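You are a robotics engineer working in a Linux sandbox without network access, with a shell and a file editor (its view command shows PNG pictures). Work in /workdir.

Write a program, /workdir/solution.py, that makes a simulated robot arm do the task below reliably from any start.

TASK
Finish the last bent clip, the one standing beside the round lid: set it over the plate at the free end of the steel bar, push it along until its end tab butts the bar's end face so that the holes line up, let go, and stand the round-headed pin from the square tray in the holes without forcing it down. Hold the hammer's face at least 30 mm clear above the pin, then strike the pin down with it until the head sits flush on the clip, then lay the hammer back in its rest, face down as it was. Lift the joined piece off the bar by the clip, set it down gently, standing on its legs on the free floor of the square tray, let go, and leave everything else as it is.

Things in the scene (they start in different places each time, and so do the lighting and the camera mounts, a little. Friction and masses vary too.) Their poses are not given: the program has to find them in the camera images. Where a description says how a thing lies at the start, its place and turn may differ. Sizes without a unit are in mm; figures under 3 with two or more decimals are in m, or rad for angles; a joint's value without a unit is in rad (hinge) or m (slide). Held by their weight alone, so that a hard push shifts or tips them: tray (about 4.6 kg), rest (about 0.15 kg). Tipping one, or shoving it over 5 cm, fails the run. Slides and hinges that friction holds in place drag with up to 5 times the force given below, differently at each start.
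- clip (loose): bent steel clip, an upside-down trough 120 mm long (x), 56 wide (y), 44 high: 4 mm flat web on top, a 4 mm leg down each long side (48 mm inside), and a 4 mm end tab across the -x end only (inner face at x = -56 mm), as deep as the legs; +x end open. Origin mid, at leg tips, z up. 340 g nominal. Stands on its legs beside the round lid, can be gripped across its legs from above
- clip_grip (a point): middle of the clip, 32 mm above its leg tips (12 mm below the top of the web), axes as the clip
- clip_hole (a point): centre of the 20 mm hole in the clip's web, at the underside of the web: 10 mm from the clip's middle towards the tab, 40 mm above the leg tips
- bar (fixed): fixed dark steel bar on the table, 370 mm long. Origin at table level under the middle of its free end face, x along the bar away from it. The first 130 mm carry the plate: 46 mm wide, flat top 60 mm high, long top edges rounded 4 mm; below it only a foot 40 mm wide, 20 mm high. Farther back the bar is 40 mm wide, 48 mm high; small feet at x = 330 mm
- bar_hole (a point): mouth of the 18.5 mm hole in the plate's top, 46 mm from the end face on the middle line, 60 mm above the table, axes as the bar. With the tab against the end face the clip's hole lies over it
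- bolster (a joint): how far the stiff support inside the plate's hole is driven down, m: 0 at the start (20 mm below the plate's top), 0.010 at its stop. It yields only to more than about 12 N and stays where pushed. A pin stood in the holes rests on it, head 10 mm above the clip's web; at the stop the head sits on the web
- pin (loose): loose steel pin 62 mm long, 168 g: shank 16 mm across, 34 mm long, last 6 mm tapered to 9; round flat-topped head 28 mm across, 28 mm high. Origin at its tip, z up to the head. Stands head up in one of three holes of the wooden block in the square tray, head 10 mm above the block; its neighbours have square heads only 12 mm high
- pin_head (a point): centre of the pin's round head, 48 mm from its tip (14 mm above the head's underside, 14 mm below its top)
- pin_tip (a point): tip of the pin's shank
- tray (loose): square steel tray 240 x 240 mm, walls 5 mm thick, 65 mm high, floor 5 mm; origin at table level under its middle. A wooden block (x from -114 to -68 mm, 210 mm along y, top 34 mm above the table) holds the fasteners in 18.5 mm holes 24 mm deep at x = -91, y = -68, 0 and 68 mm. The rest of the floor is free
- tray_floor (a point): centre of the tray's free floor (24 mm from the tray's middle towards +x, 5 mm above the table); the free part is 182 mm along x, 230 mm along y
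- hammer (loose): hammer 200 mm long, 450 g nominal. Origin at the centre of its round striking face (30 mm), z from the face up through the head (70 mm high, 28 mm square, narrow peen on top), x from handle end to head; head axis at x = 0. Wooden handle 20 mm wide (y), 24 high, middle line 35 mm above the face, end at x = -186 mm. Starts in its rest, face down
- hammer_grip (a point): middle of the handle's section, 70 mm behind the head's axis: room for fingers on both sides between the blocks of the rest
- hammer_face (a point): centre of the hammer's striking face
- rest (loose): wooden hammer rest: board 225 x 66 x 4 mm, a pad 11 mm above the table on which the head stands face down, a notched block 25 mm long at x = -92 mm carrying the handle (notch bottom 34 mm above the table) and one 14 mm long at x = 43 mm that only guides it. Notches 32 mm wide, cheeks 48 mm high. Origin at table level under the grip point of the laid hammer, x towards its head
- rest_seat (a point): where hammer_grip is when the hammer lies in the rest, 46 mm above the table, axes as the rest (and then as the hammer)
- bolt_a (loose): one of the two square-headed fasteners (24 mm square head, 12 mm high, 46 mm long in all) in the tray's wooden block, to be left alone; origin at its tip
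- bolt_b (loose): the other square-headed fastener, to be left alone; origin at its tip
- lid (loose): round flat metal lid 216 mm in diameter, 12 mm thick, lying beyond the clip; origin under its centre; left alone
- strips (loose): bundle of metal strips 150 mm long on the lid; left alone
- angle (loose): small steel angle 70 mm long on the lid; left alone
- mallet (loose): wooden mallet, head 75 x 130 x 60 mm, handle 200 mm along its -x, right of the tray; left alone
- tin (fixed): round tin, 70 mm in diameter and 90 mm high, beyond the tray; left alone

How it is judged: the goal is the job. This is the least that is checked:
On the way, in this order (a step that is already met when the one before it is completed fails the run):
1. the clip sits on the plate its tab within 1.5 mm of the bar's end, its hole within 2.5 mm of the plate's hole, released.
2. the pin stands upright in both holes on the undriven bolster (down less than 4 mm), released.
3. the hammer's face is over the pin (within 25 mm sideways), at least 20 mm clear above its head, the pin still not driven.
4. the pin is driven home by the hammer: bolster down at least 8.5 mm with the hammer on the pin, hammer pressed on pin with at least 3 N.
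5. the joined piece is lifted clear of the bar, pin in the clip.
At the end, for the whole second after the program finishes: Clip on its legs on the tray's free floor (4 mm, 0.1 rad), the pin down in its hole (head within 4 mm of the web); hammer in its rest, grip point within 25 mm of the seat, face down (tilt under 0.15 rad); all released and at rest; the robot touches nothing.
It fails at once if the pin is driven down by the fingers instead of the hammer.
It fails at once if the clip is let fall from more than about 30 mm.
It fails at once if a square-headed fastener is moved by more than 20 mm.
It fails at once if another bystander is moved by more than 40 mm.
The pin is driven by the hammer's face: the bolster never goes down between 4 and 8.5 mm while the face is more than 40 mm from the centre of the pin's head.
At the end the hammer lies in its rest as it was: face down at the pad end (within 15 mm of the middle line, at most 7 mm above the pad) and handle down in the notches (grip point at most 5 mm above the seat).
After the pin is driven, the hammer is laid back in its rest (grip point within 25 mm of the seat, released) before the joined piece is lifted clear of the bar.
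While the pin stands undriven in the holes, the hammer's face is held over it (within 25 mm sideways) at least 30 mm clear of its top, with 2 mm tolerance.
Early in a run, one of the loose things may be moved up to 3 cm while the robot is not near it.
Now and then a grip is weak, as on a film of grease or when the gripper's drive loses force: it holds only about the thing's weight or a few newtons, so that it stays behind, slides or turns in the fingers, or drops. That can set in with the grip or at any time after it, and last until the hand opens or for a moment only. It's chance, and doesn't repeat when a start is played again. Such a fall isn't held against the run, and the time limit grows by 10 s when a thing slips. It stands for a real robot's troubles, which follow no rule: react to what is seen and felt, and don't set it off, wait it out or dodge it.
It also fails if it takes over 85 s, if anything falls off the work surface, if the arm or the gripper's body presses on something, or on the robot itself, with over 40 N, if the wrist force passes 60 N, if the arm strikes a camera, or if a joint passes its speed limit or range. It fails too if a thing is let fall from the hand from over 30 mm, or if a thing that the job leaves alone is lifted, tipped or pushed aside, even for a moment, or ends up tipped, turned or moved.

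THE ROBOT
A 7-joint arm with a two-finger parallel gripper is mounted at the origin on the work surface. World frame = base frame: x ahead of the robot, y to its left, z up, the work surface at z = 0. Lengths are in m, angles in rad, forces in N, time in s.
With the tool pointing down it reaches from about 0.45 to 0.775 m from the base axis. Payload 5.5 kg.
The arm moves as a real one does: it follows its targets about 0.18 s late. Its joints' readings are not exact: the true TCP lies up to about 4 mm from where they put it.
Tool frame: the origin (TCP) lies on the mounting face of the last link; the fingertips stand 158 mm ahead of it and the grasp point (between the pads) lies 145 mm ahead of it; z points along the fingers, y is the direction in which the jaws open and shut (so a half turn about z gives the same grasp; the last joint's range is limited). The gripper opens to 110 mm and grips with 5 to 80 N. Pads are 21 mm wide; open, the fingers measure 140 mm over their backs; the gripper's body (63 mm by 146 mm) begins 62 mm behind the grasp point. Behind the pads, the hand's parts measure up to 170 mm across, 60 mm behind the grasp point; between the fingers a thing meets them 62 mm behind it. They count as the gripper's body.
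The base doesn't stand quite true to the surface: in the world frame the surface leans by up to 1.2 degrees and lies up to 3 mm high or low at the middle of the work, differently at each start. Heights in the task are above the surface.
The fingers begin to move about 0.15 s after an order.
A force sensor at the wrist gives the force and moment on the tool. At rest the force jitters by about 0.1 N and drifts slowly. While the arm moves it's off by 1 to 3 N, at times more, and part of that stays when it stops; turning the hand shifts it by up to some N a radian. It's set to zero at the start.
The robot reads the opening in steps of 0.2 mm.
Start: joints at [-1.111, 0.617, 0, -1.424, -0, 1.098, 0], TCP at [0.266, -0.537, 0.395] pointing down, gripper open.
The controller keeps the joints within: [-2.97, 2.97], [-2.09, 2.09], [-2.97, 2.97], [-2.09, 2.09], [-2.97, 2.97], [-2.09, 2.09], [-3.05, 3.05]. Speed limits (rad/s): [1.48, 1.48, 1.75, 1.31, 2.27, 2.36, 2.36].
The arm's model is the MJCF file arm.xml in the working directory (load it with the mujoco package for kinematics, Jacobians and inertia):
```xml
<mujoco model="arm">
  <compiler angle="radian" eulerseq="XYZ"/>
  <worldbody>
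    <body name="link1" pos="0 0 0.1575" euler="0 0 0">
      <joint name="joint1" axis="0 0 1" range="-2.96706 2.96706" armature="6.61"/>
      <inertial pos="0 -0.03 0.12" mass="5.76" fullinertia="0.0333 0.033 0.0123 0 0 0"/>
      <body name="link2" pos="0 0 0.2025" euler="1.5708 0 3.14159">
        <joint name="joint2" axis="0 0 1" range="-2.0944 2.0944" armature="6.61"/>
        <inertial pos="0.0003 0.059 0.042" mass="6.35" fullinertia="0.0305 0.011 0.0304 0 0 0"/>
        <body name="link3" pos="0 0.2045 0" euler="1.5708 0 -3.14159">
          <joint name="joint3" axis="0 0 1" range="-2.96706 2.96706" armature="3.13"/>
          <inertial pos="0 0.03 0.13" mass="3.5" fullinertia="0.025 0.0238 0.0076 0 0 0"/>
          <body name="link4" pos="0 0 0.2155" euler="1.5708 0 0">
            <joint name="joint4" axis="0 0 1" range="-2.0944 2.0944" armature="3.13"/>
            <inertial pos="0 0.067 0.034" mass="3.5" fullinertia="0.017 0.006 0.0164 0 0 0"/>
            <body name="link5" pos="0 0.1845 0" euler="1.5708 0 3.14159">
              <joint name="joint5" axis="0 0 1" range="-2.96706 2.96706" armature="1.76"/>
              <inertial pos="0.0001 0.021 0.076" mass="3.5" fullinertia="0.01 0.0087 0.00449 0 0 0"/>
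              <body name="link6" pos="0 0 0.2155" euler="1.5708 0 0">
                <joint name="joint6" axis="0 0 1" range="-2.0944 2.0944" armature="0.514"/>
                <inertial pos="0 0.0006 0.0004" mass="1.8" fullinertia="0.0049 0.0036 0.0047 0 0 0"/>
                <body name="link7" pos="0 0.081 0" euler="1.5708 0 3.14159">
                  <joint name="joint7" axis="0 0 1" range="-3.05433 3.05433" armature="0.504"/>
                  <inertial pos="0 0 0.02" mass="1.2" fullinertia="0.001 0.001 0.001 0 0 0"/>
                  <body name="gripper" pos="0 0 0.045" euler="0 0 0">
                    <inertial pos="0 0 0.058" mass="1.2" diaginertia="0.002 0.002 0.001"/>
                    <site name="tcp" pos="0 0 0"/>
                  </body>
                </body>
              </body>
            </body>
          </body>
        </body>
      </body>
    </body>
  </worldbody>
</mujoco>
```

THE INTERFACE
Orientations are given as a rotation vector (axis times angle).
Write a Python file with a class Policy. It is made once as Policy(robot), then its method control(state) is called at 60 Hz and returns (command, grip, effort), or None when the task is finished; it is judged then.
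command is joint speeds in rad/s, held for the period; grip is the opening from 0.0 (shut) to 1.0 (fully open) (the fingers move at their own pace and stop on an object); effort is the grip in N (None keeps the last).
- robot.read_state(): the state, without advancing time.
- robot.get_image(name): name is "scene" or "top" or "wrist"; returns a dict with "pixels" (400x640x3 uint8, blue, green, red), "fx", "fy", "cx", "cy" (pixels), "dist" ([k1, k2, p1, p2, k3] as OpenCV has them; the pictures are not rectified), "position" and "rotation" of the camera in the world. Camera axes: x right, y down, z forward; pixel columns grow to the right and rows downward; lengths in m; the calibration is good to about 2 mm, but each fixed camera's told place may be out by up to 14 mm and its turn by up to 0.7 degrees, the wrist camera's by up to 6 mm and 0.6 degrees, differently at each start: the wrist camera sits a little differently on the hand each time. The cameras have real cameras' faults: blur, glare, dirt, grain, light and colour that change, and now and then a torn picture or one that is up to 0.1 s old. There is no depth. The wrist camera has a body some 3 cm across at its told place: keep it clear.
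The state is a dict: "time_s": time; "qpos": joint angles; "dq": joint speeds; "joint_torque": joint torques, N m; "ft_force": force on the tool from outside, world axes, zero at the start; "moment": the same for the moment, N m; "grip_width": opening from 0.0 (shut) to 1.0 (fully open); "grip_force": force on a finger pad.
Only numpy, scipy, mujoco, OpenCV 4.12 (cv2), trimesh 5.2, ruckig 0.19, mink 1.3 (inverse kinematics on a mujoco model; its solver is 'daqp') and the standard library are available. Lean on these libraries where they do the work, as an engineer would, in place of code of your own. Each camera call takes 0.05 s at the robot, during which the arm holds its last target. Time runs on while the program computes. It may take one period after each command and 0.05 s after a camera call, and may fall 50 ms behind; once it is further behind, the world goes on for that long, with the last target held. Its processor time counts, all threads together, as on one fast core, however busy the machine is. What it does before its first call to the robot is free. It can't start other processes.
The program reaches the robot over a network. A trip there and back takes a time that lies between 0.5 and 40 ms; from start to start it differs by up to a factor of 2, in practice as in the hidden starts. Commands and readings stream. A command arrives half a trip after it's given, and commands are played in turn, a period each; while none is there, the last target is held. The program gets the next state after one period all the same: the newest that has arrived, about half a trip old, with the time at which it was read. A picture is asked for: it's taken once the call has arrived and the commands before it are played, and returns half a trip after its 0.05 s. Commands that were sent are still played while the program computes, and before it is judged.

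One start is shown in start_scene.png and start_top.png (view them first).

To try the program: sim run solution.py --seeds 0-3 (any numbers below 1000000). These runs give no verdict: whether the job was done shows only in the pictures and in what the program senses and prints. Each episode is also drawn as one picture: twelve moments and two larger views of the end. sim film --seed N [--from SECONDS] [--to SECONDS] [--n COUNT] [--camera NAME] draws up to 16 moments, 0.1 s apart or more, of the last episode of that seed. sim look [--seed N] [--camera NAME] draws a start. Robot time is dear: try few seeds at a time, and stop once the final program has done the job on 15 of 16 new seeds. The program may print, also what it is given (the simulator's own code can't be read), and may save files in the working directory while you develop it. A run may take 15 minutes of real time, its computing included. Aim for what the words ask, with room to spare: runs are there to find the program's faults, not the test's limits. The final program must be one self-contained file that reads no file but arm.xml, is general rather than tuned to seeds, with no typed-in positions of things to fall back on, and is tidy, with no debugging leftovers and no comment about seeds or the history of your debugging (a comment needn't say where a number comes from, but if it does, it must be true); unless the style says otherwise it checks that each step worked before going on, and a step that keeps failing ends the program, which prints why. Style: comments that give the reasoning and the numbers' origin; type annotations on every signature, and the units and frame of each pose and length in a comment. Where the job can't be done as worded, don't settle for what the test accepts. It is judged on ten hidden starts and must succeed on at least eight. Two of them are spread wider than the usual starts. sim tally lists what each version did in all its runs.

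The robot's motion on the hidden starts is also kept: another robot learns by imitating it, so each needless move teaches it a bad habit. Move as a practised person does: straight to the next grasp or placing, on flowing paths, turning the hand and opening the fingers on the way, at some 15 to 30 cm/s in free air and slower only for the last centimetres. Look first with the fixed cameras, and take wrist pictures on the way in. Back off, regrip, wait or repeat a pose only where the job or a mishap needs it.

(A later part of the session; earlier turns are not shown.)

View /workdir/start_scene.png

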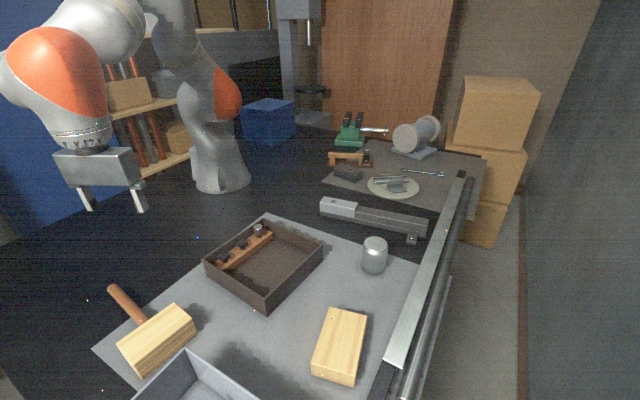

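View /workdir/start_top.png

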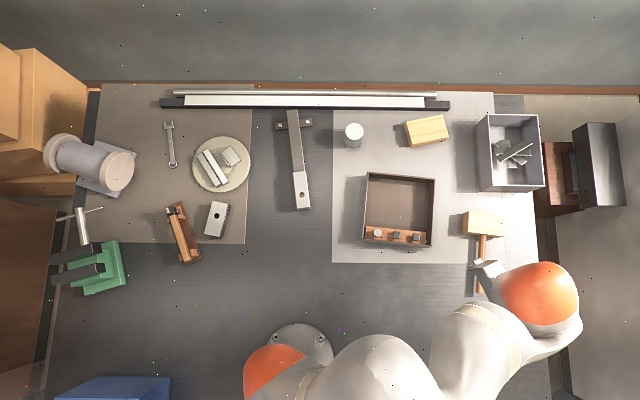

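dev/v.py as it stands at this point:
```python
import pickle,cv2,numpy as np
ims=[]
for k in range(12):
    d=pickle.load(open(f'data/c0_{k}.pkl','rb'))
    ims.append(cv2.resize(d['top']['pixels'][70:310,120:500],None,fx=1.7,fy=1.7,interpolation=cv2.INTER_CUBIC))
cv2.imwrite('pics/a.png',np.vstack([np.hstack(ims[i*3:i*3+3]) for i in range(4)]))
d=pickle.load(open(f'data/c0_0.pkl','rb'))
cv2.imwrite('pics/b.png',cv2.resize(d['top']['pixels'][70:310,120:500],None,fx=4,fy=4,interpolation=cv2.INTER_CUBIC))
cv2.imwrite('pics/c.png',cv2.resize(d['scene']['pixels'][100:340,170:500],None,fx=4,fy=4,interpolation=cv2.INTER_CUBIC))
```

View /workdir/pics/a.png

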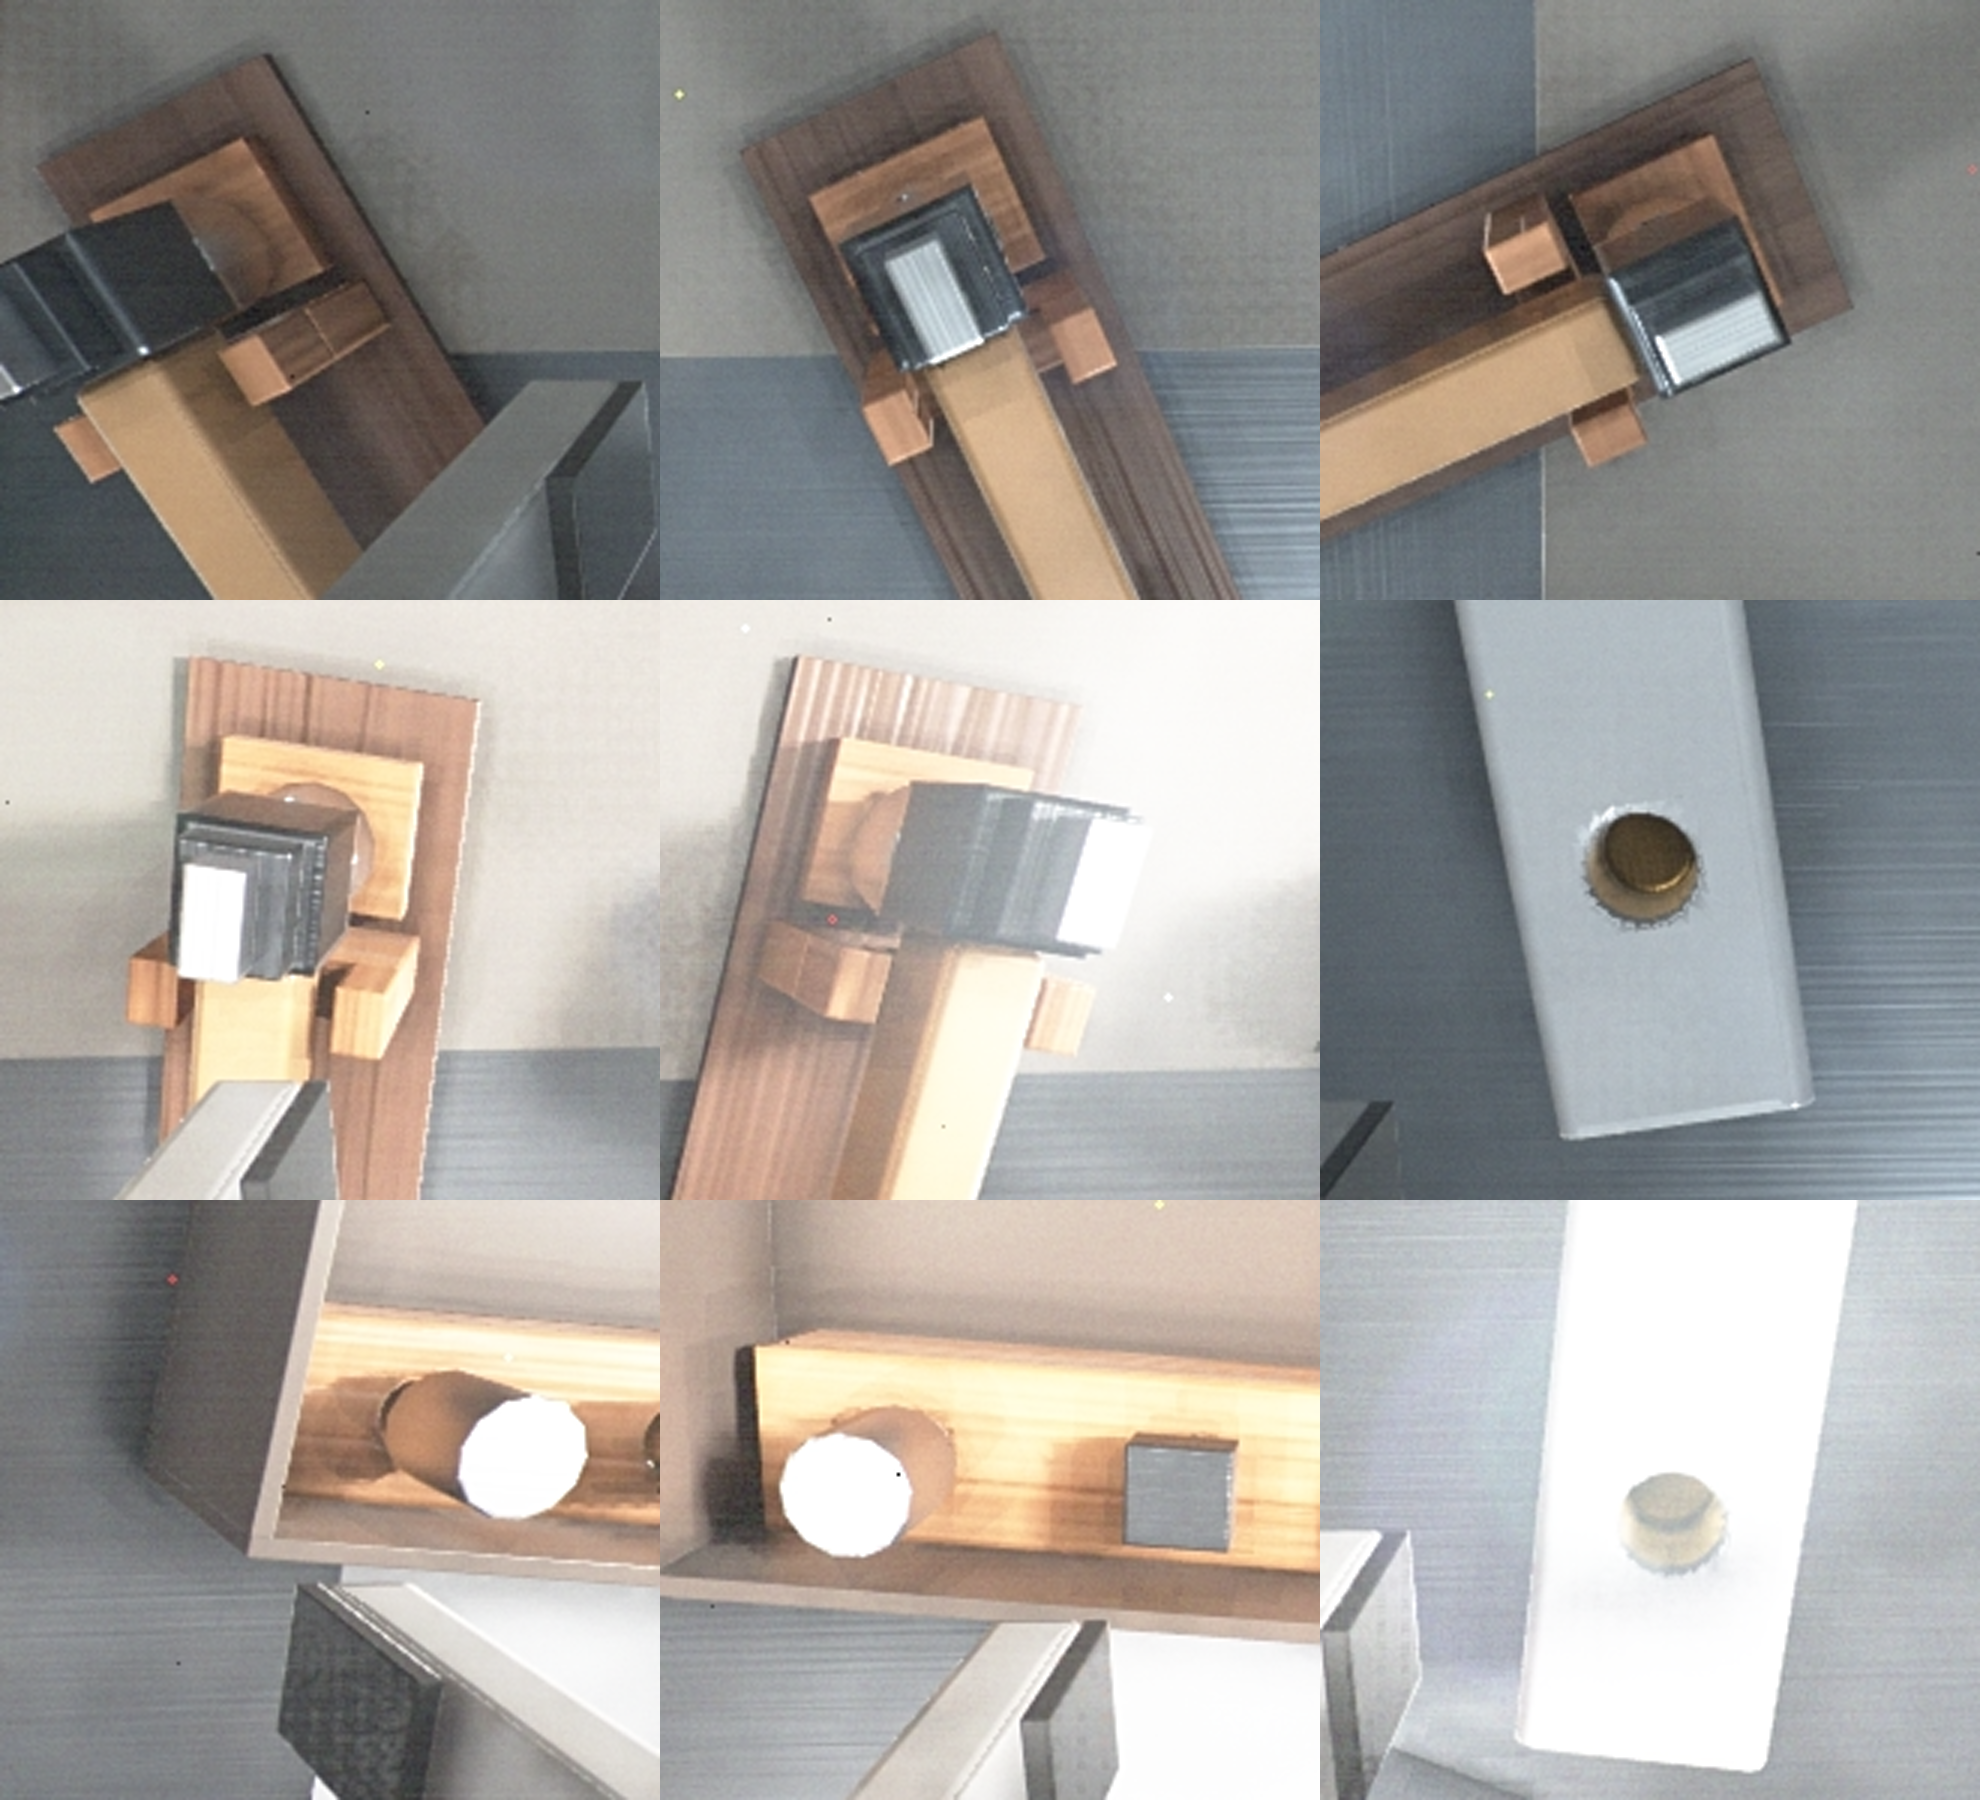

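```bash
cd /workdir; mkdir -p src; cat > src/a_head.py <<'E'
"""Join the bent clip to its pin on the bar, and stand the joined piece in the tray.

Plan: the top camera finds every thing roughly; wrist pictures, taken on the way in, fit
edge models to them, which also calibrates the wrist camera's mount (against the finger
pads) and the lean of the table; the wrist force ends every move that ends in contact.

Units: m, rad, s, N, unless a comment says mm. A pose is a 4x4 matrix that takes points of
the thing's own frame (as the task defines it) into the frame named beside it.
Frames:
  world  the robot's base frame, as the joint readings give it.
  table  the world, leaned and raised so that its z = 0 is the work surface.
  hand   origin at the grasp point, z up when the fingers point down, y along the jaws'
         travel, x towards the side that carries the camera.
  camera x right, y down, z forward.
A twist is (x, y, z, turn about x, y, z): a small step in the axes of the pose it follows.
"""
from __future__ import annotations

import itertools
import os
from dataclasses import dataclass, field
from typing import Any, Callable, Generator, Iterable, Sequence

import cv2
import mink
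import mujoco
import numpy as np
import ruckig
from scipy.spatial.transform import Rotation

Array = np.ndarray
Steps = Generator[None, None, Any]  # a piece of the job; it yields once per control period

MM = 1e-3
DT = 1 / 60  # s, control period
FULL_OPENING = 0.110  # m


# ---------------------------------------------------------------------------- poses

def pose(x: float = 0.0, y: float = 0.0, z: float = 0.0, yaw: float = 0.0) -> Array:
    """An upright pose at (x, y, z) m, turned by yaw rad."""
    c, s = np.cos(yaw), np.sin(yaw)
    return np.array([[c, -s, 0, x], [s, c, 0, y], [0, 0, 1, z], [0, 0, 0, 1.0]])


def from_twist(twist: Sequence[float]) -> Array:
    """The pose with translation twist[:3] (m) and rotation vector twist[3:] (rad)."""
    out = np.eye(4)
    out[:3, :3] = cv2.Rodrigues(np.asarray(twist[3:], float))[0]
    out[:3, 3] = twist[:3]
    return out


def to_twist(frame: Array) -> Array:
    """The inverse of from_twist."""
    return np.r_[frame[:3, 3], Rotation.from_matrix(frame[:3, :3]).as_rotvec()]


def inverse(frame: Array) -> Array:
    out = np.eye(4)
    out[:3, :3] = frame[:3, :3].T
    out[:3, 3] = -out[:3, :3] @ frame[:3, 3]
    return out


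def adjoint(frame: Array) -> Array:
    """6x6 map of a twist in a pose's own axes to the same step in its parent's axes."""
    rot, (x, y, z) = frame[:3, :3], frame[:3, 3]
    out = np.zeros((6, 6))
    out[:3, :3] = out[3:, 3:] = rot
    out[:3, 3:] = np.array([[0, -z, y], [z, 0, -x], [-y, x, 0]]) @ rot
    return out


def apply(frame: Array, points: Array) -> Array:
    return np.asarray(points) @ frame[:3, :3].T + frame[:3, 3]


def yaw_of(frame: Array) -> float:
    return float(np.arctan2(frame[1, 0], frame[0, 0]))


def wrap(angle: float) -> float:
    return (angle + np.pi) % (2 * np.pi) - np.pi


def unit(vectors: Array) -> Array:
    return vectors / np.maximum(np.linalg.norm(vectors, axis=-1, keepdims=True), 1e-12)


# The hand frame in the tool frame: 145 mm along the fingers, half a turn about y.
HAND_IN_TOOL = pose(z=0.145) @ np.diag([-1.0, 1.0, -1.0, 1.0])

E
cat > src/b_shapes.py <<'E'

# ---------------------------------------------------------------------------- edge models

WOOD, PLAIN, METAL = range(3)  # what a patch of surface looks like


class Shape:
    """Points along a thing's edges, and the boxes with which it hides things.

    The builders take mm in the thing's own frame; everything is stored in m.
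    """

    def __init__(self, spacing: float) -> None:
        self.spacing = spacing  # mm between edge points
        # A row: point, tangent, the normals of the two faces that meet there, rounding radius.
        self.edges = np.zeros((0, 13))
        self.boxes = np.zeros((0, 2, 3))  # low and high corner
        self.patches = np.zeros((0, 4))  # point on an upper face, and its look

    def _add(self, points: Array, tangent: Array, face_a: Array, face_b: Array,
             radius: float = 0.0) -> Shape:
        rows = np.zeros((len(points), 13))
        rows[:, :3], rows[:, 3:6], rows[:, 12] = points * MM, tangent, radius * MM
        rows[:, 6:9], rows[:, 9:12] = face_a, face_b
        self.edges = np.vstack([self.edges, rows])
        return self

    def line(self, start: Sequence[float], end: Sequence[float],
             face_a: Sequence[float] = (0, 0, 1), face_b: Sequence[float] = (0, 0, 1),
             radius: float = 0.0) -> Shape:
        """A straight edge. With a radius it is the axis of a rounded one, whose outline
        lies on the side (tangent x line of sight) and shows while face_b is turned away."""
        first, span = np.array(start, float), np.subtract(end, start)
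        count = max(2, round(np.linalg.norm(span) / self.spacing))
        points = first + np.outer((np.arange(count) + 0.5) / count, span)
        return self._add(points, unit(span), np.array(face_a), np.array(face_b), radius)

    def solid(self, x: Sequence[float], y: Sequence[float], z: Sequence[float]) -> Shape:
        """A box that hides what is behind it but brings no edges."""
        self.boxes = np.vstack([self.boxes, np.sort(np.array([x, y, z]).T, axis=0)[None] * MM])
        return self

    def box(self, x: Sequence[float], y: Sequence[float], z: Sequence[float],
            rounded: float = 0.0) -> Shape:
        """A box with its twelve edges; the two upper ones along x may be rounded."""
        spans, axes = np.sort([x, y, z], axis=1).astype(float), np.eye(3)
        for along, high_a, high_b in itertools.product(range(3), (0, 1), (0, 1)):
            a, b = (along + 1) % 3, (along + 2) % 3
            ends = np.zeros((2, 3))
            ends[:, along], ends[:, a], ends[:, b] = spans[along], spans[a, high_a], spans[b, high_b]
            face_a, face_b = axes[a] * (2 * high_a - 1), axes[b] * (2 * high_b - 1)
            if rounded and along == 0 and high_b:
                ends -= rounded * (face_a + face_b)
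                self.line(*(ends[::-1] if high_a else ends), face_b, face_a, rounded)
            else:
                self.line(*ends, face_a, face_b)
        return self.solid(x, y, z)

    def circle(self, centre: Sequence[float], radius: float, facing: float = 1.0,
               hole: bool = False) -> Shape:
        """The rim of a disc or hole about z, in a face that looks up (+1) or down (-1)."""
        angles = np.linspace(0, 2 * np.pi, 24, endpoint=False)
        outward = np.c_[np.cos(angles), np.sin(angles), 0 * angles]
        face = np.array([0, 0, facing])
        return self._add(centre + radius * outward, np.cross([0, 0, 1], outward), face,
                         face if hole else outward)

    def cylinder(self, radius: float, z: Sequence[float]) -> Shape:
        """A cylinder about the z axis."""
        low, high, free = (0, 0, z[0]), (0, 0, z[1]), (0, 0, 0)
        self.line(low, high, free, free, radius).line(high, low, free, free, radius)
        self.circle(low, radius, -1).circle(high, radius)
        for angle in (0.3, 0.785, 1.27):  # three inscribed boxes stand in for the round body
            x, y = radius * np.cos(angle), radius * np.sin(angle)
            self.solid((-x, x), (-y, y), z)
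        return self

    def patch(self, look: int, xs: Iterable[float], ys: Iterable[float], z: float) -> Shape:
        rows = [(x * MM, y * MM, z * MM, look) for x, y in itertools.product(xs, ys)]
        self.patches = np.vstack([self.patches, rows])
        return self

    def merged(self, other: Shape, offset: Sequence[float]) -> Shape:
        """This shape together with another, whose origin lies at offset (m)."""
        out = Shape(self.spacing)
        out.edges = np.vstack([self.edges, other.edges + np.r_[offset, np.zeros(10)]])
        out.boxes = np.vstack([self.boxes, other.boxes + offset])
        out.patches = np.vstack([self.patches, other.patches + np.r_[offset, 0]])
        return out

    def hides(self, points: Array, eye: Array) -> Array:
        """Which points (m, own frame) the boxes hide from an eye (m, own frame)."""
        skin = 0.3 * MM  # so that a box does not hide its own edges
        rays = points - eye
        slopes = 1 / np.where(np.abs(rays) < 1e-9, 1e-9, rays)[:, None]
        low, high = (self.boxes[:, 0] + skin - eye) * slopes, (self.boxes[:, 1] - skin - eye) * slopes
        enter, leave = np.minimum(low, high).max(2), np.maximum(low, high).min(2)
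        return ((enter < leave) & (enter < 1) & (leave > 0)).any(1)

    def outline(self, eye: Array) -> tuple[Array, Array]:
        """Edge points (m) and tangents that show from an eye (m), all in the own frame."""
        points, tangents, radii = self.edges[:, :3], self.edges[:, 3:6], self.edges[:, 12]
        sight = eye - points
        a, b = (sight * self.edges[:, 6:9]).sum(1), (sight * self.edges[:, 9:12]).sum(1)
        shows = np.where(radii > 0, (a >= 0) & (b <= 0), (a > 0) | (b > 0))
        # An edge that points at the eye has no direction in the picture.
        sideways = np.cross(tangents, unit(sight))
        shows &= np.linalg.norm(sideways, axis=1) > 0.25
        points, tangents = (points + radii[:, None] * unit(sideways))[shows], tangents[shows]
        free = ~self.hides(points, eye)
        return points[free], tangents[free]


# Sizes are the task's. Those marked "seen" were measured in wrist pictures.
CLIP = (Shape(4).box((-60, 60), (-28, 28), (0, 44)).circle((-10, 0, 44), 10, hole=True)
        .patch(PLAIN, (-42, 20, 42), (-10, 10), 44))
BAR = (Shape(5).box((0, 130), (-23, 23), (20, 60), rounded=4).circle((46, 0, 60), 9.25, hole=True)
       .line((130, -20, 48), (370, -20, 48)).line((130, 20, 48), (370, 20, 48))
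       .solid((130, 370), (-20, 20), (0, 48)).patch(PLAIN, (18, 80, 105, 170, 220, 270), (0,), 60))
PIN = Shape(3).cylinder(14, (34, 62)).cylinder(8, (6, 34))
SQUARE_HEAD = Shape(3).box((-12, 12), (-12, 12), (34, 46))
HAMMER = (Shape(4).box((-186, -14), (-10, 10), (23, 47))
          .box((-14, 14), (-14, 14), (14, 50))  # seen: the square part of the head
          .box((-11, 11), (-5, 5), (60, 70))  # seen: the peen
          .solid((-13, 13), (-10, 10), (0, 60))
          .patch(WOOD, range(-170, -25, 20), (0,), 47).patch(METAL, (-5, 5), (0,), 70))
REST = (Shape(5).box((-115, 110), (-33, 33), (0, 4))  # seen: where the board lies along x
        .box((53, 87), (-22, 22), (4, 11))  # seen: the pad's outline
        .solid((-104.5, -79.5), (-26, 26), (4, 34)))
for _x, _y in itertools.product(((-104.5, -79.5), (36, 50)), ((16, 26), (-26, -16))):
    REST.box(_x, _y, (34, 48))  # the cheeks; seen: 10 mm thick
TRAY = (Shape(8).box((-114, -68), (-105, 105), (5, 34))
        .patch(WOOD, (-100, -80), (-96, -40, -28, 28, 40, 96), 34)
        .patch(METAL, (-20, 30, 80), (-70, 0, 70), 5))
for _half, _height in ((120, 65), (115, 65), (120, 0)):  # the rim's two edges, and the foot
    _corners = [(x * _half, y * _half, _height) for x, y in ((1, 1), (-1, 1), (-1, -1), (1, -1))]
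    for _index in range(4):
        TRAY.line(_corners[_index - 1], _corners[_index])
for _wall in ((115, 120), (-120, -115)):
    TRAY.solid(_wall, (-120, 120), (0, 65)).solid((-120, 120), _wall, (0, 65))
TRAY.solid((-120, 120), (-120, 120), (0, 5))

# Where things sit in each other, m.
HAMMER_IN_REST = pose(0.070, 0, 0.011)  # rest frame: face on the pad, 70 mm ahead of the seat
CLIP_ON_BAR = pose(0.056, 0, 0.020)  # bar frame: tab on the end face, web on the plate
PIN_ON_BOLSTER = pose(0.046, 0, 0.040)  # bar frame: tip 20 mm down the plate's hole
PIN_IN_CLIP = pose(-0.010, 0, 0.010)  # clip frame: the head on the web
PIN_SLOTS = [pose(-0.091, y, 0.010) for y in (-0.068, 0.0, 0.068)]  # tray frame
CLIP_IN_TRAY = pose(0.024, 0, 0.005)  # tray frame: the middle of the free floor
LAID_HAMMER = REST.merged(HAMMER, HAMMER_IN_REST[:3, 3])  # rest frame


def hand_shape(opening: float) -> Shape:
    """The gripper in the hand frame, its jaws `opening` m apart."""
    shape = Shape(2.5).solid((-31.5, 31.5), (-85, 85), (62, 110))
    for side in (-1, 1):
        inner, pad, back = (side * (opening / 2 / MM + depth) for depth in (0, 3, 15))
        shape.box((-10.5, 10.5), (inner, pad), (-13, 13))  # seen: pads 3 mm thick, 26 long
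        shape.solid((-10.5, 10.5), (pad, back), (-13, 62))
    return shape

E
cat > src/c_vision.py <<'E'

# ---------------------------------------------------------------------------- pictures

BINS = 8  # edge directions told apart by the coarse search


@dataclass
class Fit:
    """An edge model laid onto one picture."""
    pose: Array  # camera frame
    information: Array  # 6x6, of a twist after the pose, from the edges alone
    pull: Array  # information x the twist by which the edges alone would still move the pose
    support: float  # share of the visible edge points that found an edge
    count: int  # visible edge points


class Picture:
    """One rectified picture, and the means to find edge models in it."""

    def __init__(self, image: dict[str, Any], shrink: int) -> None:
        """shrink: by how much the coarse search reduces the picture."""
        self.lens = np.array([[image["fx"], 0, image["cx"]], [0, image["fy"], image["cy"]], [0, 0, 1]])
        self.told = from_twist(np.r_[image["position"], image["rotation"]])  # camera, world frame
        self.pixels = cv2.undistort(image["pixels"], self.lens, np.array(image["dist"], float))
        self.smooth = cv2.GaussianBlur(self.pixels.astype(np.float32), (0, 0), 0.7)
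        self.shrink = shrink
        self.blockers: list[tuple[Shape, Array]] = []  # things in the way; poses in camera frame
        self._maps: dict[int, Array] = {}

    def project(self, points: Array) -> Array:
        """Pixels of points given in the camera frame (m)."""
        return points[..., :2] / points[..., 2:] * self.lens.diagonal()[:2] + self.lens[:2, 2]

    def in_sight(self, points: Array, shape: Shape) -> Array:
        """Which of a shape's points (m, camera frame) are in the picture and not hidden."""
        pixels = self.project(points)
        size = np.array(self.pixels.shape[1::-1])
        shows = (points[:, 2] > 0.02) & (pixels > 6).all(1) & (pixels < size - 7).all(1)
        for other, where in self.blockers:
            if other is not shape:
                back = inverse(where)
                shows &= ~other.hides(apply(back, points), back[:3, 3])
        return shows

    def visible(self, shape: Shape, where: Array) -> tuple[Array, Array]:
        """The edge points and tangents (own frame) that show at a pose in the camera frame."""
        points, tangents = shape.outline(inverse(where)[:3, 3])
        shows = self.in_sight(apply(where, points), shape)
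        return points[shows], tangents[shows]

    def maps(self, slack: int) -> Array:
        """Per reduced pixel, 0..255: an edge of each direction within `slack` pixels, then
        each look of a surface. Edges saturate, so that exposure and contrast matter little."""
        if slack not in self._maps:
            if slack:
                exact, kernel = self.maps(0), np.ones((2 * slack + 1,) * 2, np.uint8)
                self._maps[slack] = np.array([cv2.dilate(m, kernel) for m in exact[:BINS]]
                                             + list(exact[BINS:]))
            else:
                self._maps[0] = self._exact_maps()
        return self._maps[slack]

    def _exact_maps(self) -> Array:
        small = cv2.resize(self.smooth, None, fx=1 / self.shrink, fy=1 / self.shrink,
                           interpolation=cv2.INTER_AREA)
        gx, gy = cv2.Sobel(small, -1, 1, 0, scale=1 / 8), cv2.Sobel(small, -1, 0, 1, scale=1 / 8)
        mean = np.full((1, 3), 1 / 3, np.float32)
        xx, yy, xy = (cv2.transform(product, mean) for product in (gx * gx, gy * gy, gx * gy))
        power = xx + yy + 1e-6
        # Most pixels hold no edge, so the median tells the grain.
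        strength = power / (power + max(6 * float(np.median(power[::4, ::4])), 9.0))
        cos2, sin2 = (xx - yy) / power, 2 * xy / power
        out = []
        for angle in np.arange(BINS) * 2 * np.pi / BINS:
            match = np.maximum(cos2 * float(np.cos(angle)) + sin2 * float(np.sin(angle)), 0)
            out.append(strength * match * match)
        blue, _, red = cv2.split(cv2.blur(small, (3, 3)))
        # Wood is orange: much more red than blue, against the picture's own colour cast.
        warmth = (red - blue) / (red + blue + 20)
        wood = np.clip((warmth - float(np.median(warmth[::4, ::4])) - 0.04) / 0.10, 0, 1)
        out += [wood, (1 - wood) * (1 - cv2.blur(strength, (3, 3))), 1 - wood]
        # A blank frame, onto which points outside the picture are clamped.
        return np.pad((255 * np.array(out)[:, 1:-1, 1:-1]).astype(np.uint8), ((0, 0), (1, 1), (1, 1)))

    def search(self, shape: Shape, ground: Array, centre: Array, shifts: Array, yaws: Array,
               slack: int, most: int = 70) -> tuple[Array, Array]:
        """Score a shape at many places on a plane.

        ground: the plane's frame in the camera frame. centre: the shape's pose in that frame,
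        tried with each of the shifts (m, x and y of the plane) and turned by each of the yaws.
        Returns for each shift the best score (0..1) and the pose (plane frame) that has it.
        """
        maps = self.maps(slack)
        _, height, width = maps.shape
        lens = self.lens / [[self.shrink], [self.shrink], [1]]
        lens[:2, 2] += 0.5 / self.shrink  # pixel centres, so that truncating rounds
        moves = (lens @ ground[:3, :2] @ shifts.T).astype(np.float32)
        scores, poses = np.zeros((len(yaws), len(shifts))), []
        for row, yaw in zip(scores, yaws):
            turned = centre.copy()
            turned[:3, :3] = pose(yaw=yaw)[:3, :3] @ centre[:3, :3]
            poses.append(turned)
            where = ground @ turned
            points, tangents = self.visible(shape, where)
            if len(points) < 12:
                continue
            chosen = np.linspace(0, len(points) - 1, min(most, len(points))).astype(int)
            points, tangents = apply(where, points[chosen]), tangents[chosen] @ where[:3, :3].T
            along = self.project(points + MM * tangents) - self.project(points)
            layers = np.round(np.arctan2(along[:, 0], -along[:, 1]) * BINS / np.pi) % BINS
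            patches = apply(where, shape.patches[:, :3])
            shown = self.in_sight(patches, shape)
            rays = (np.vstack([points, patches[shown]]) @ lens.T).astype(np.float32)
            layers = np.r_[layers, BINS + shape.patches[shown, 3]].astype(np.int32)
            depth = 1 / (rays[:, 2:] + moves[2])
            u = np.clip((rays[:, :1] + moves[0]) * depth, 0, width - 1).astype(np.int32)
            v = np.clip((rays[:, 1:2] + moves[1]) * depth, 0, height - 1).astype(np.int32)
            found = maps.take((layers[:, None] * height + v) * width + u)
            row[:] = found[:len(points)].mean(0) / 255
            if shown.any():
                row *= 0.4 + 0.6 * found[len(points):].mean(0) / 255
        best = np.array(poses)[scores.argmax(0)]
        best[:, :2, 3] += shifts
        return scores.max(0), best

    def _edges_near(self, pixels: Array, normals: Array, reach: float) -> tuple[Array, Array, Array]:
        """For each pixel: the distance along its normal (px) to the best edge within reach,
        whether there is one, and whether the picture gets brighter (+1) or darker across it."""
        steps = np.arange(-np.ceil(reach) - 2, np.ceil(reach) + 3)
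        tangents = normals[:, ::-1] * [-1, 1]
        profile = 0.0
        for side in (-2.0, 0.0, 2.0):  # three lanes average the grain and hot pixels away
            grid = (pixels + side * tangents)[:, None] + steps[:, None] * normals[:, None]
            profile = profile + cv2.remap(self.smooth, grid.astype(np.float32), None, cv2.INTER_LINEAR)
        slope = (profile[:, 2:] - profile[:, :-2]) / 6
        size = np.sqrt((slope * slope).mean(2))
        before, here, after = size[:, :-2], size[:, 1:-1], size[:, 2:]
        worth = np.sqrt(here) * ((here > before) & (here >= after)) * np.exp(-(steps[2:-2] / reach) ** 2)
        at = np.arange(len(pixels)), worth.argmax(1)
        bend = np.minimum(before[at] - 2 * here[at] + after[at], -1e-6)
        distance = steps[2:-2][at[1]] + np.clip(0.5 * (before[at] - after[at]) / bend, -0.5, 0.5)
        real = (worth[at] > 0) & (here[at] > max(2.0, 2.5 * np.percentile(size, 25)))
        return distance, real, np.sign(slope[:, 1:-1].sum(2)[at])

    def fit(self, shape: Shape, start: Array, spread: Sequence[float],
            reaches: Sequence[float] = (6, 4, 2.5, 2)) -> Fit | None:
        """Pull a shape from a start pose (camera frame) onto the picture's edges.

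        spread: how far the start may be off, as a twist. reaches: px searched in each round.
        """
        # The seventh unknown, px: bright faces bloom into their dark surroundings.
        prior = np.diag(1 / np.r_[spread, 0.4] ** 2)
        step, where = np.zeros(7), start
        for reach in reaches:
            points, tangents = self.visible(shape, where)
            if len(points) < 12:
                return None
            seen = apply(where, points)
            pixels = self.project(seen)
            along = unit(self.project(seen + MM * tangents @ where[:3, :3].T) - pixels)
            normals = along[:, ::-1] * [-1, 1]
            distance, real, brighter = self._edges_near(pixels, normals, reach)
            gain = normals * self.lens.diagonal()[:2] / seen[:, 2:]
            gain = np.c_[gain, -(gain * seen[:, :2]).sum(1) / seen[:, 2]] @ where[:3, :3]
            rows = np.c_[gain, np.cross(points, gain), -brighter]
            step[6], change = 0.0, np.zeros(7)
            for scale in (reach, reach / 2, reach / 3):
                miss = distance - rows @ change
                # Neighbouring points err alike, so each counts as good to only 1.5 px.
                weights = real / (1 + (miss / scale) ** 2) ** 2 / 1.5 ** 2
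                normal = rows.T @ (rows * weights[:, None])
                change = np.linalg.solve(normal + prior, rows.T @ (weights * distance) - prior @ step)
            step += change
            where = where @ from_twist(change[:6])
        miss = distance - rows @ change
        bloom = normal[:6, 6]
        information = normal[:6, :6] - np.outer(bloom, bloom) / (normal[6, 6] + prior[6, 6])
        return Fit(where, information, prior[:6, :6] @ step[:6],
                   float(np.mean(real & (np.abs(miss) < 1.2))), len(points))


def grid(reach: float, step: float) -> Array:
    """Shifts (m) that fill a disc."""
    line = np.arange(-round(reach / step), round(reach / step) + 1) * step
    shifts = np.array(list(itertools.product(line, line)))
    return shifts[np.hypot(*shifts.T) <= reach + step / 2]


def find_anywhere(picture: Picture, shape: Shape, ground: Array, lying: Array,
                  taken: Callable[[Array], Array]) -> tuple[float, Array]:
    """The best score and pose (table frame) of a shape within the arm's reach, at any yaw.

    ground: the table in the top camera's frame. lying: the shape's pose at the table's origin.
    taken: tells which places (m, table x and y) belong to things already found.
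    """
    places = grid(0.80, 0.010)  # the arm's reach, and a little more
    places = places[(places[:, 0] > 0.15) & (np.hypot(*places.T) > 0.33)]
    places = places[~taken(places)]
    middle = places.mean(0)
    centre = pose(*middle) @ lying
    scores, poses = picture.search(shape, ground, centre, places - middle,
                                   np.radians(np.arange(0, 360, 8)), slack=2, most=40)
    results = []
    for _ in range(8):  # the coarse pass is lenient, so its best few are looked at closely
        rough = poses[scores.argmax()]
        scores[np.hypot(*(places - rough[:2, 3]).T) < 0.025] = 0
        yaws = np.radians(np.arange(-8, 9, 2))
        fine, found = picture.search(shape, ground, rough, grid(0.014, 0.002),
                                     np.r_[yaws, yaws + np.pi], slack=0, most=150)
        results.append((float(fine.max()), found[fine.argmax()]))
    return max(results, key=lambda result: result[0])

E
cat > dev/common.py <<'E'
import sys,pickle,cv2,numpy as np,time,glob,types
np.set_printoptions(precision=4,suppress=True,linewidth=170)
src=''.join(open(f).read() for f in sorted(glob.glob('/workdir/src/*.py')))
open('/workdir/solution.py','w').write(src)
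sys.path.insert(0,'/workdir')
from solution import *
cv2.setNumThreads(1)
def draw(img,pic,shape,where,col=(0,255,0),s=1):
    p,t=pic.visible(shape,where)
    for u,v in pic.project(apply(where,p)): cv2.circle(img,(int(round(((u+.5)*s-.5)*16)),int(round(((v+.5)*s-.5)*16))),16,col,-1,cv2.LINE_AA,4)
def sheet(ims,n,path):
    ims=list(ims)
    while len(ims)%n: ims.append(ims[0]*0)
    cv2.imwrite(path,np.vstack([np.hstack(ims[i:i+n]) for i in range(0,len(ims),n)]))
E
cat > dev/t_top.py <<'E'
from common import *
ims=[]
for k in range(12):
    d=pickle.load(open(f'data/c0_{k}.pkl','rb'))
    t=time.process_time();pic=Picture(d['top'],1);g=inverse(pic.told)
    img=cv2.resize(pic.pixels,None,fx=2,fy=2,interpolation=cv2.INTER_CUBIC);s=''
    for n,sh in dict(tray=TRAY,bar=BAR,ham=LAID_HAMMER,clip=CLIP).items():
        sc,T=find_anywhere(pic,sh,g,np.eye(4),lambda p:np.zeros(len(p),bool))
        s+=f'{n} {sc:.2f} {T[0,3]:.3f} {T[1,3]:.3f} r{np.hypot(*T[:2,3]):.3f} {np.degrees(yaw_of(T)):4.0f} | '
        draw(img,pic,sh,g@T,s=2)
    print(k,s,round(time.process_time()-t,2)); ims.append(img[180:600,300:900])
sheet(ims,3,'pics/a.png')
E
export OMP_NUM_THREADS=1; python dev/t_top.py
```

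View /workdir/pics/a.png

```text
0 tray 0.78 0.586 -0.180 r0.613   -6 | bar 0.71 0.456 0.082 r0.463  -10 | ham 0.55 0.388 0.366 r0.533  -10 | clip 0.70 0.402 0.196 r0.447 -118 |  1.31
1 tray 0.76 0.478 -0.190 r0.514    0 | bar 0.70 0.472 0.084 r0.479    8 | ham 0.57 0.346 0.450 r0.568   26 | clip 0.69 0.380 0.294 r0.480 -106 |  1.23
2 tray 0.65 0.550 -0.194 r0.583   -4 | bar 0.69 0.464 0.094 r0.473   -8 | ham 0.49 0.442 0.490 r0.660    8 | clip 0.61 0.390 0.288 r0.485  -56 |  1.26
3 tray 0.74 0.540 -0.224 r0.585   -2 | bar 0.78 0.486 0.084 r0.493   -4 | ham 0.62 0.468 0.342 r0.580    0 | clip 0.76 0.442 0.190 r0.481   40 |  1.02
4 tray 0.73 0.598 -0.270 r0.656    0 | bar 0.87 0.480 -0.046 r0.482    2 | ham 0.61 0.396 0.454 r0.602   10 | clip 0.75 0.480 0.236 r0.535  -62 |  1.05
5 tray 0.78 0.542 -0.250 r0.597    0 | bar 0.77 0.454 0.118 r0.469   -8 | ham 0.63 0.372 0.466 r0.596    4 | clip 0.64 0.468 0.294 r0.553 -164 |  1.22
6 tray 0.62 0.554 -0.280 r0.621    4 | bar 0.81 0.492 -0.022 r0.492   -2 | ham 0.49 0.374 0.296 r0.477   -2 | clip 0.78 0.516 0.148 r0.537 -162 |  1.36
7 tray 0.74 0.564 -0.330 r0.653   -2 | bar 0.86 0.434 0.004 r0.434   -4 | ham 0.57 0.438 0.280 r0.520   12 | clip 0.83 0.484 0.122 r0.499  -42 |  1.34
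8 tray 0.43 0.602 -0.232 r0.645   -4 | bar 0.68 0.470 0.076 r0.476    4 | ham 0.42 0.478 0.438 r0.648    6 | clip 0.78 0.428 0.298 r0.522   88 |  1.34
9 tray 0.64 0.566 -0.258 r0.622   -4 | bar 0.85 0.498 -0.034 r0.499    4 | ham 0.61 0.386 0.368 r0.533   24 | clip 0.81 0.510 0.186 r0.543   68 |  1.21
10 tray 0.74 0.572 -0.238 r0.620   -2 | bar 0.80 0.528 0.002 r0.528   -6 | ham 0.58 0.492 0.286 r0.569  -12 | clip 0.75 0.464 0.110 r0.477 -146 |  1.16
11 tray 0.56 0.556 -0.282 r0.623    0 | bar 0.74 0.410 0.070 r0.416   -8 | ham 0.56 0.396 0.486 r0.627   28 | clip 0.68 0.322 0.314 r0.450   34 |  0.99
```

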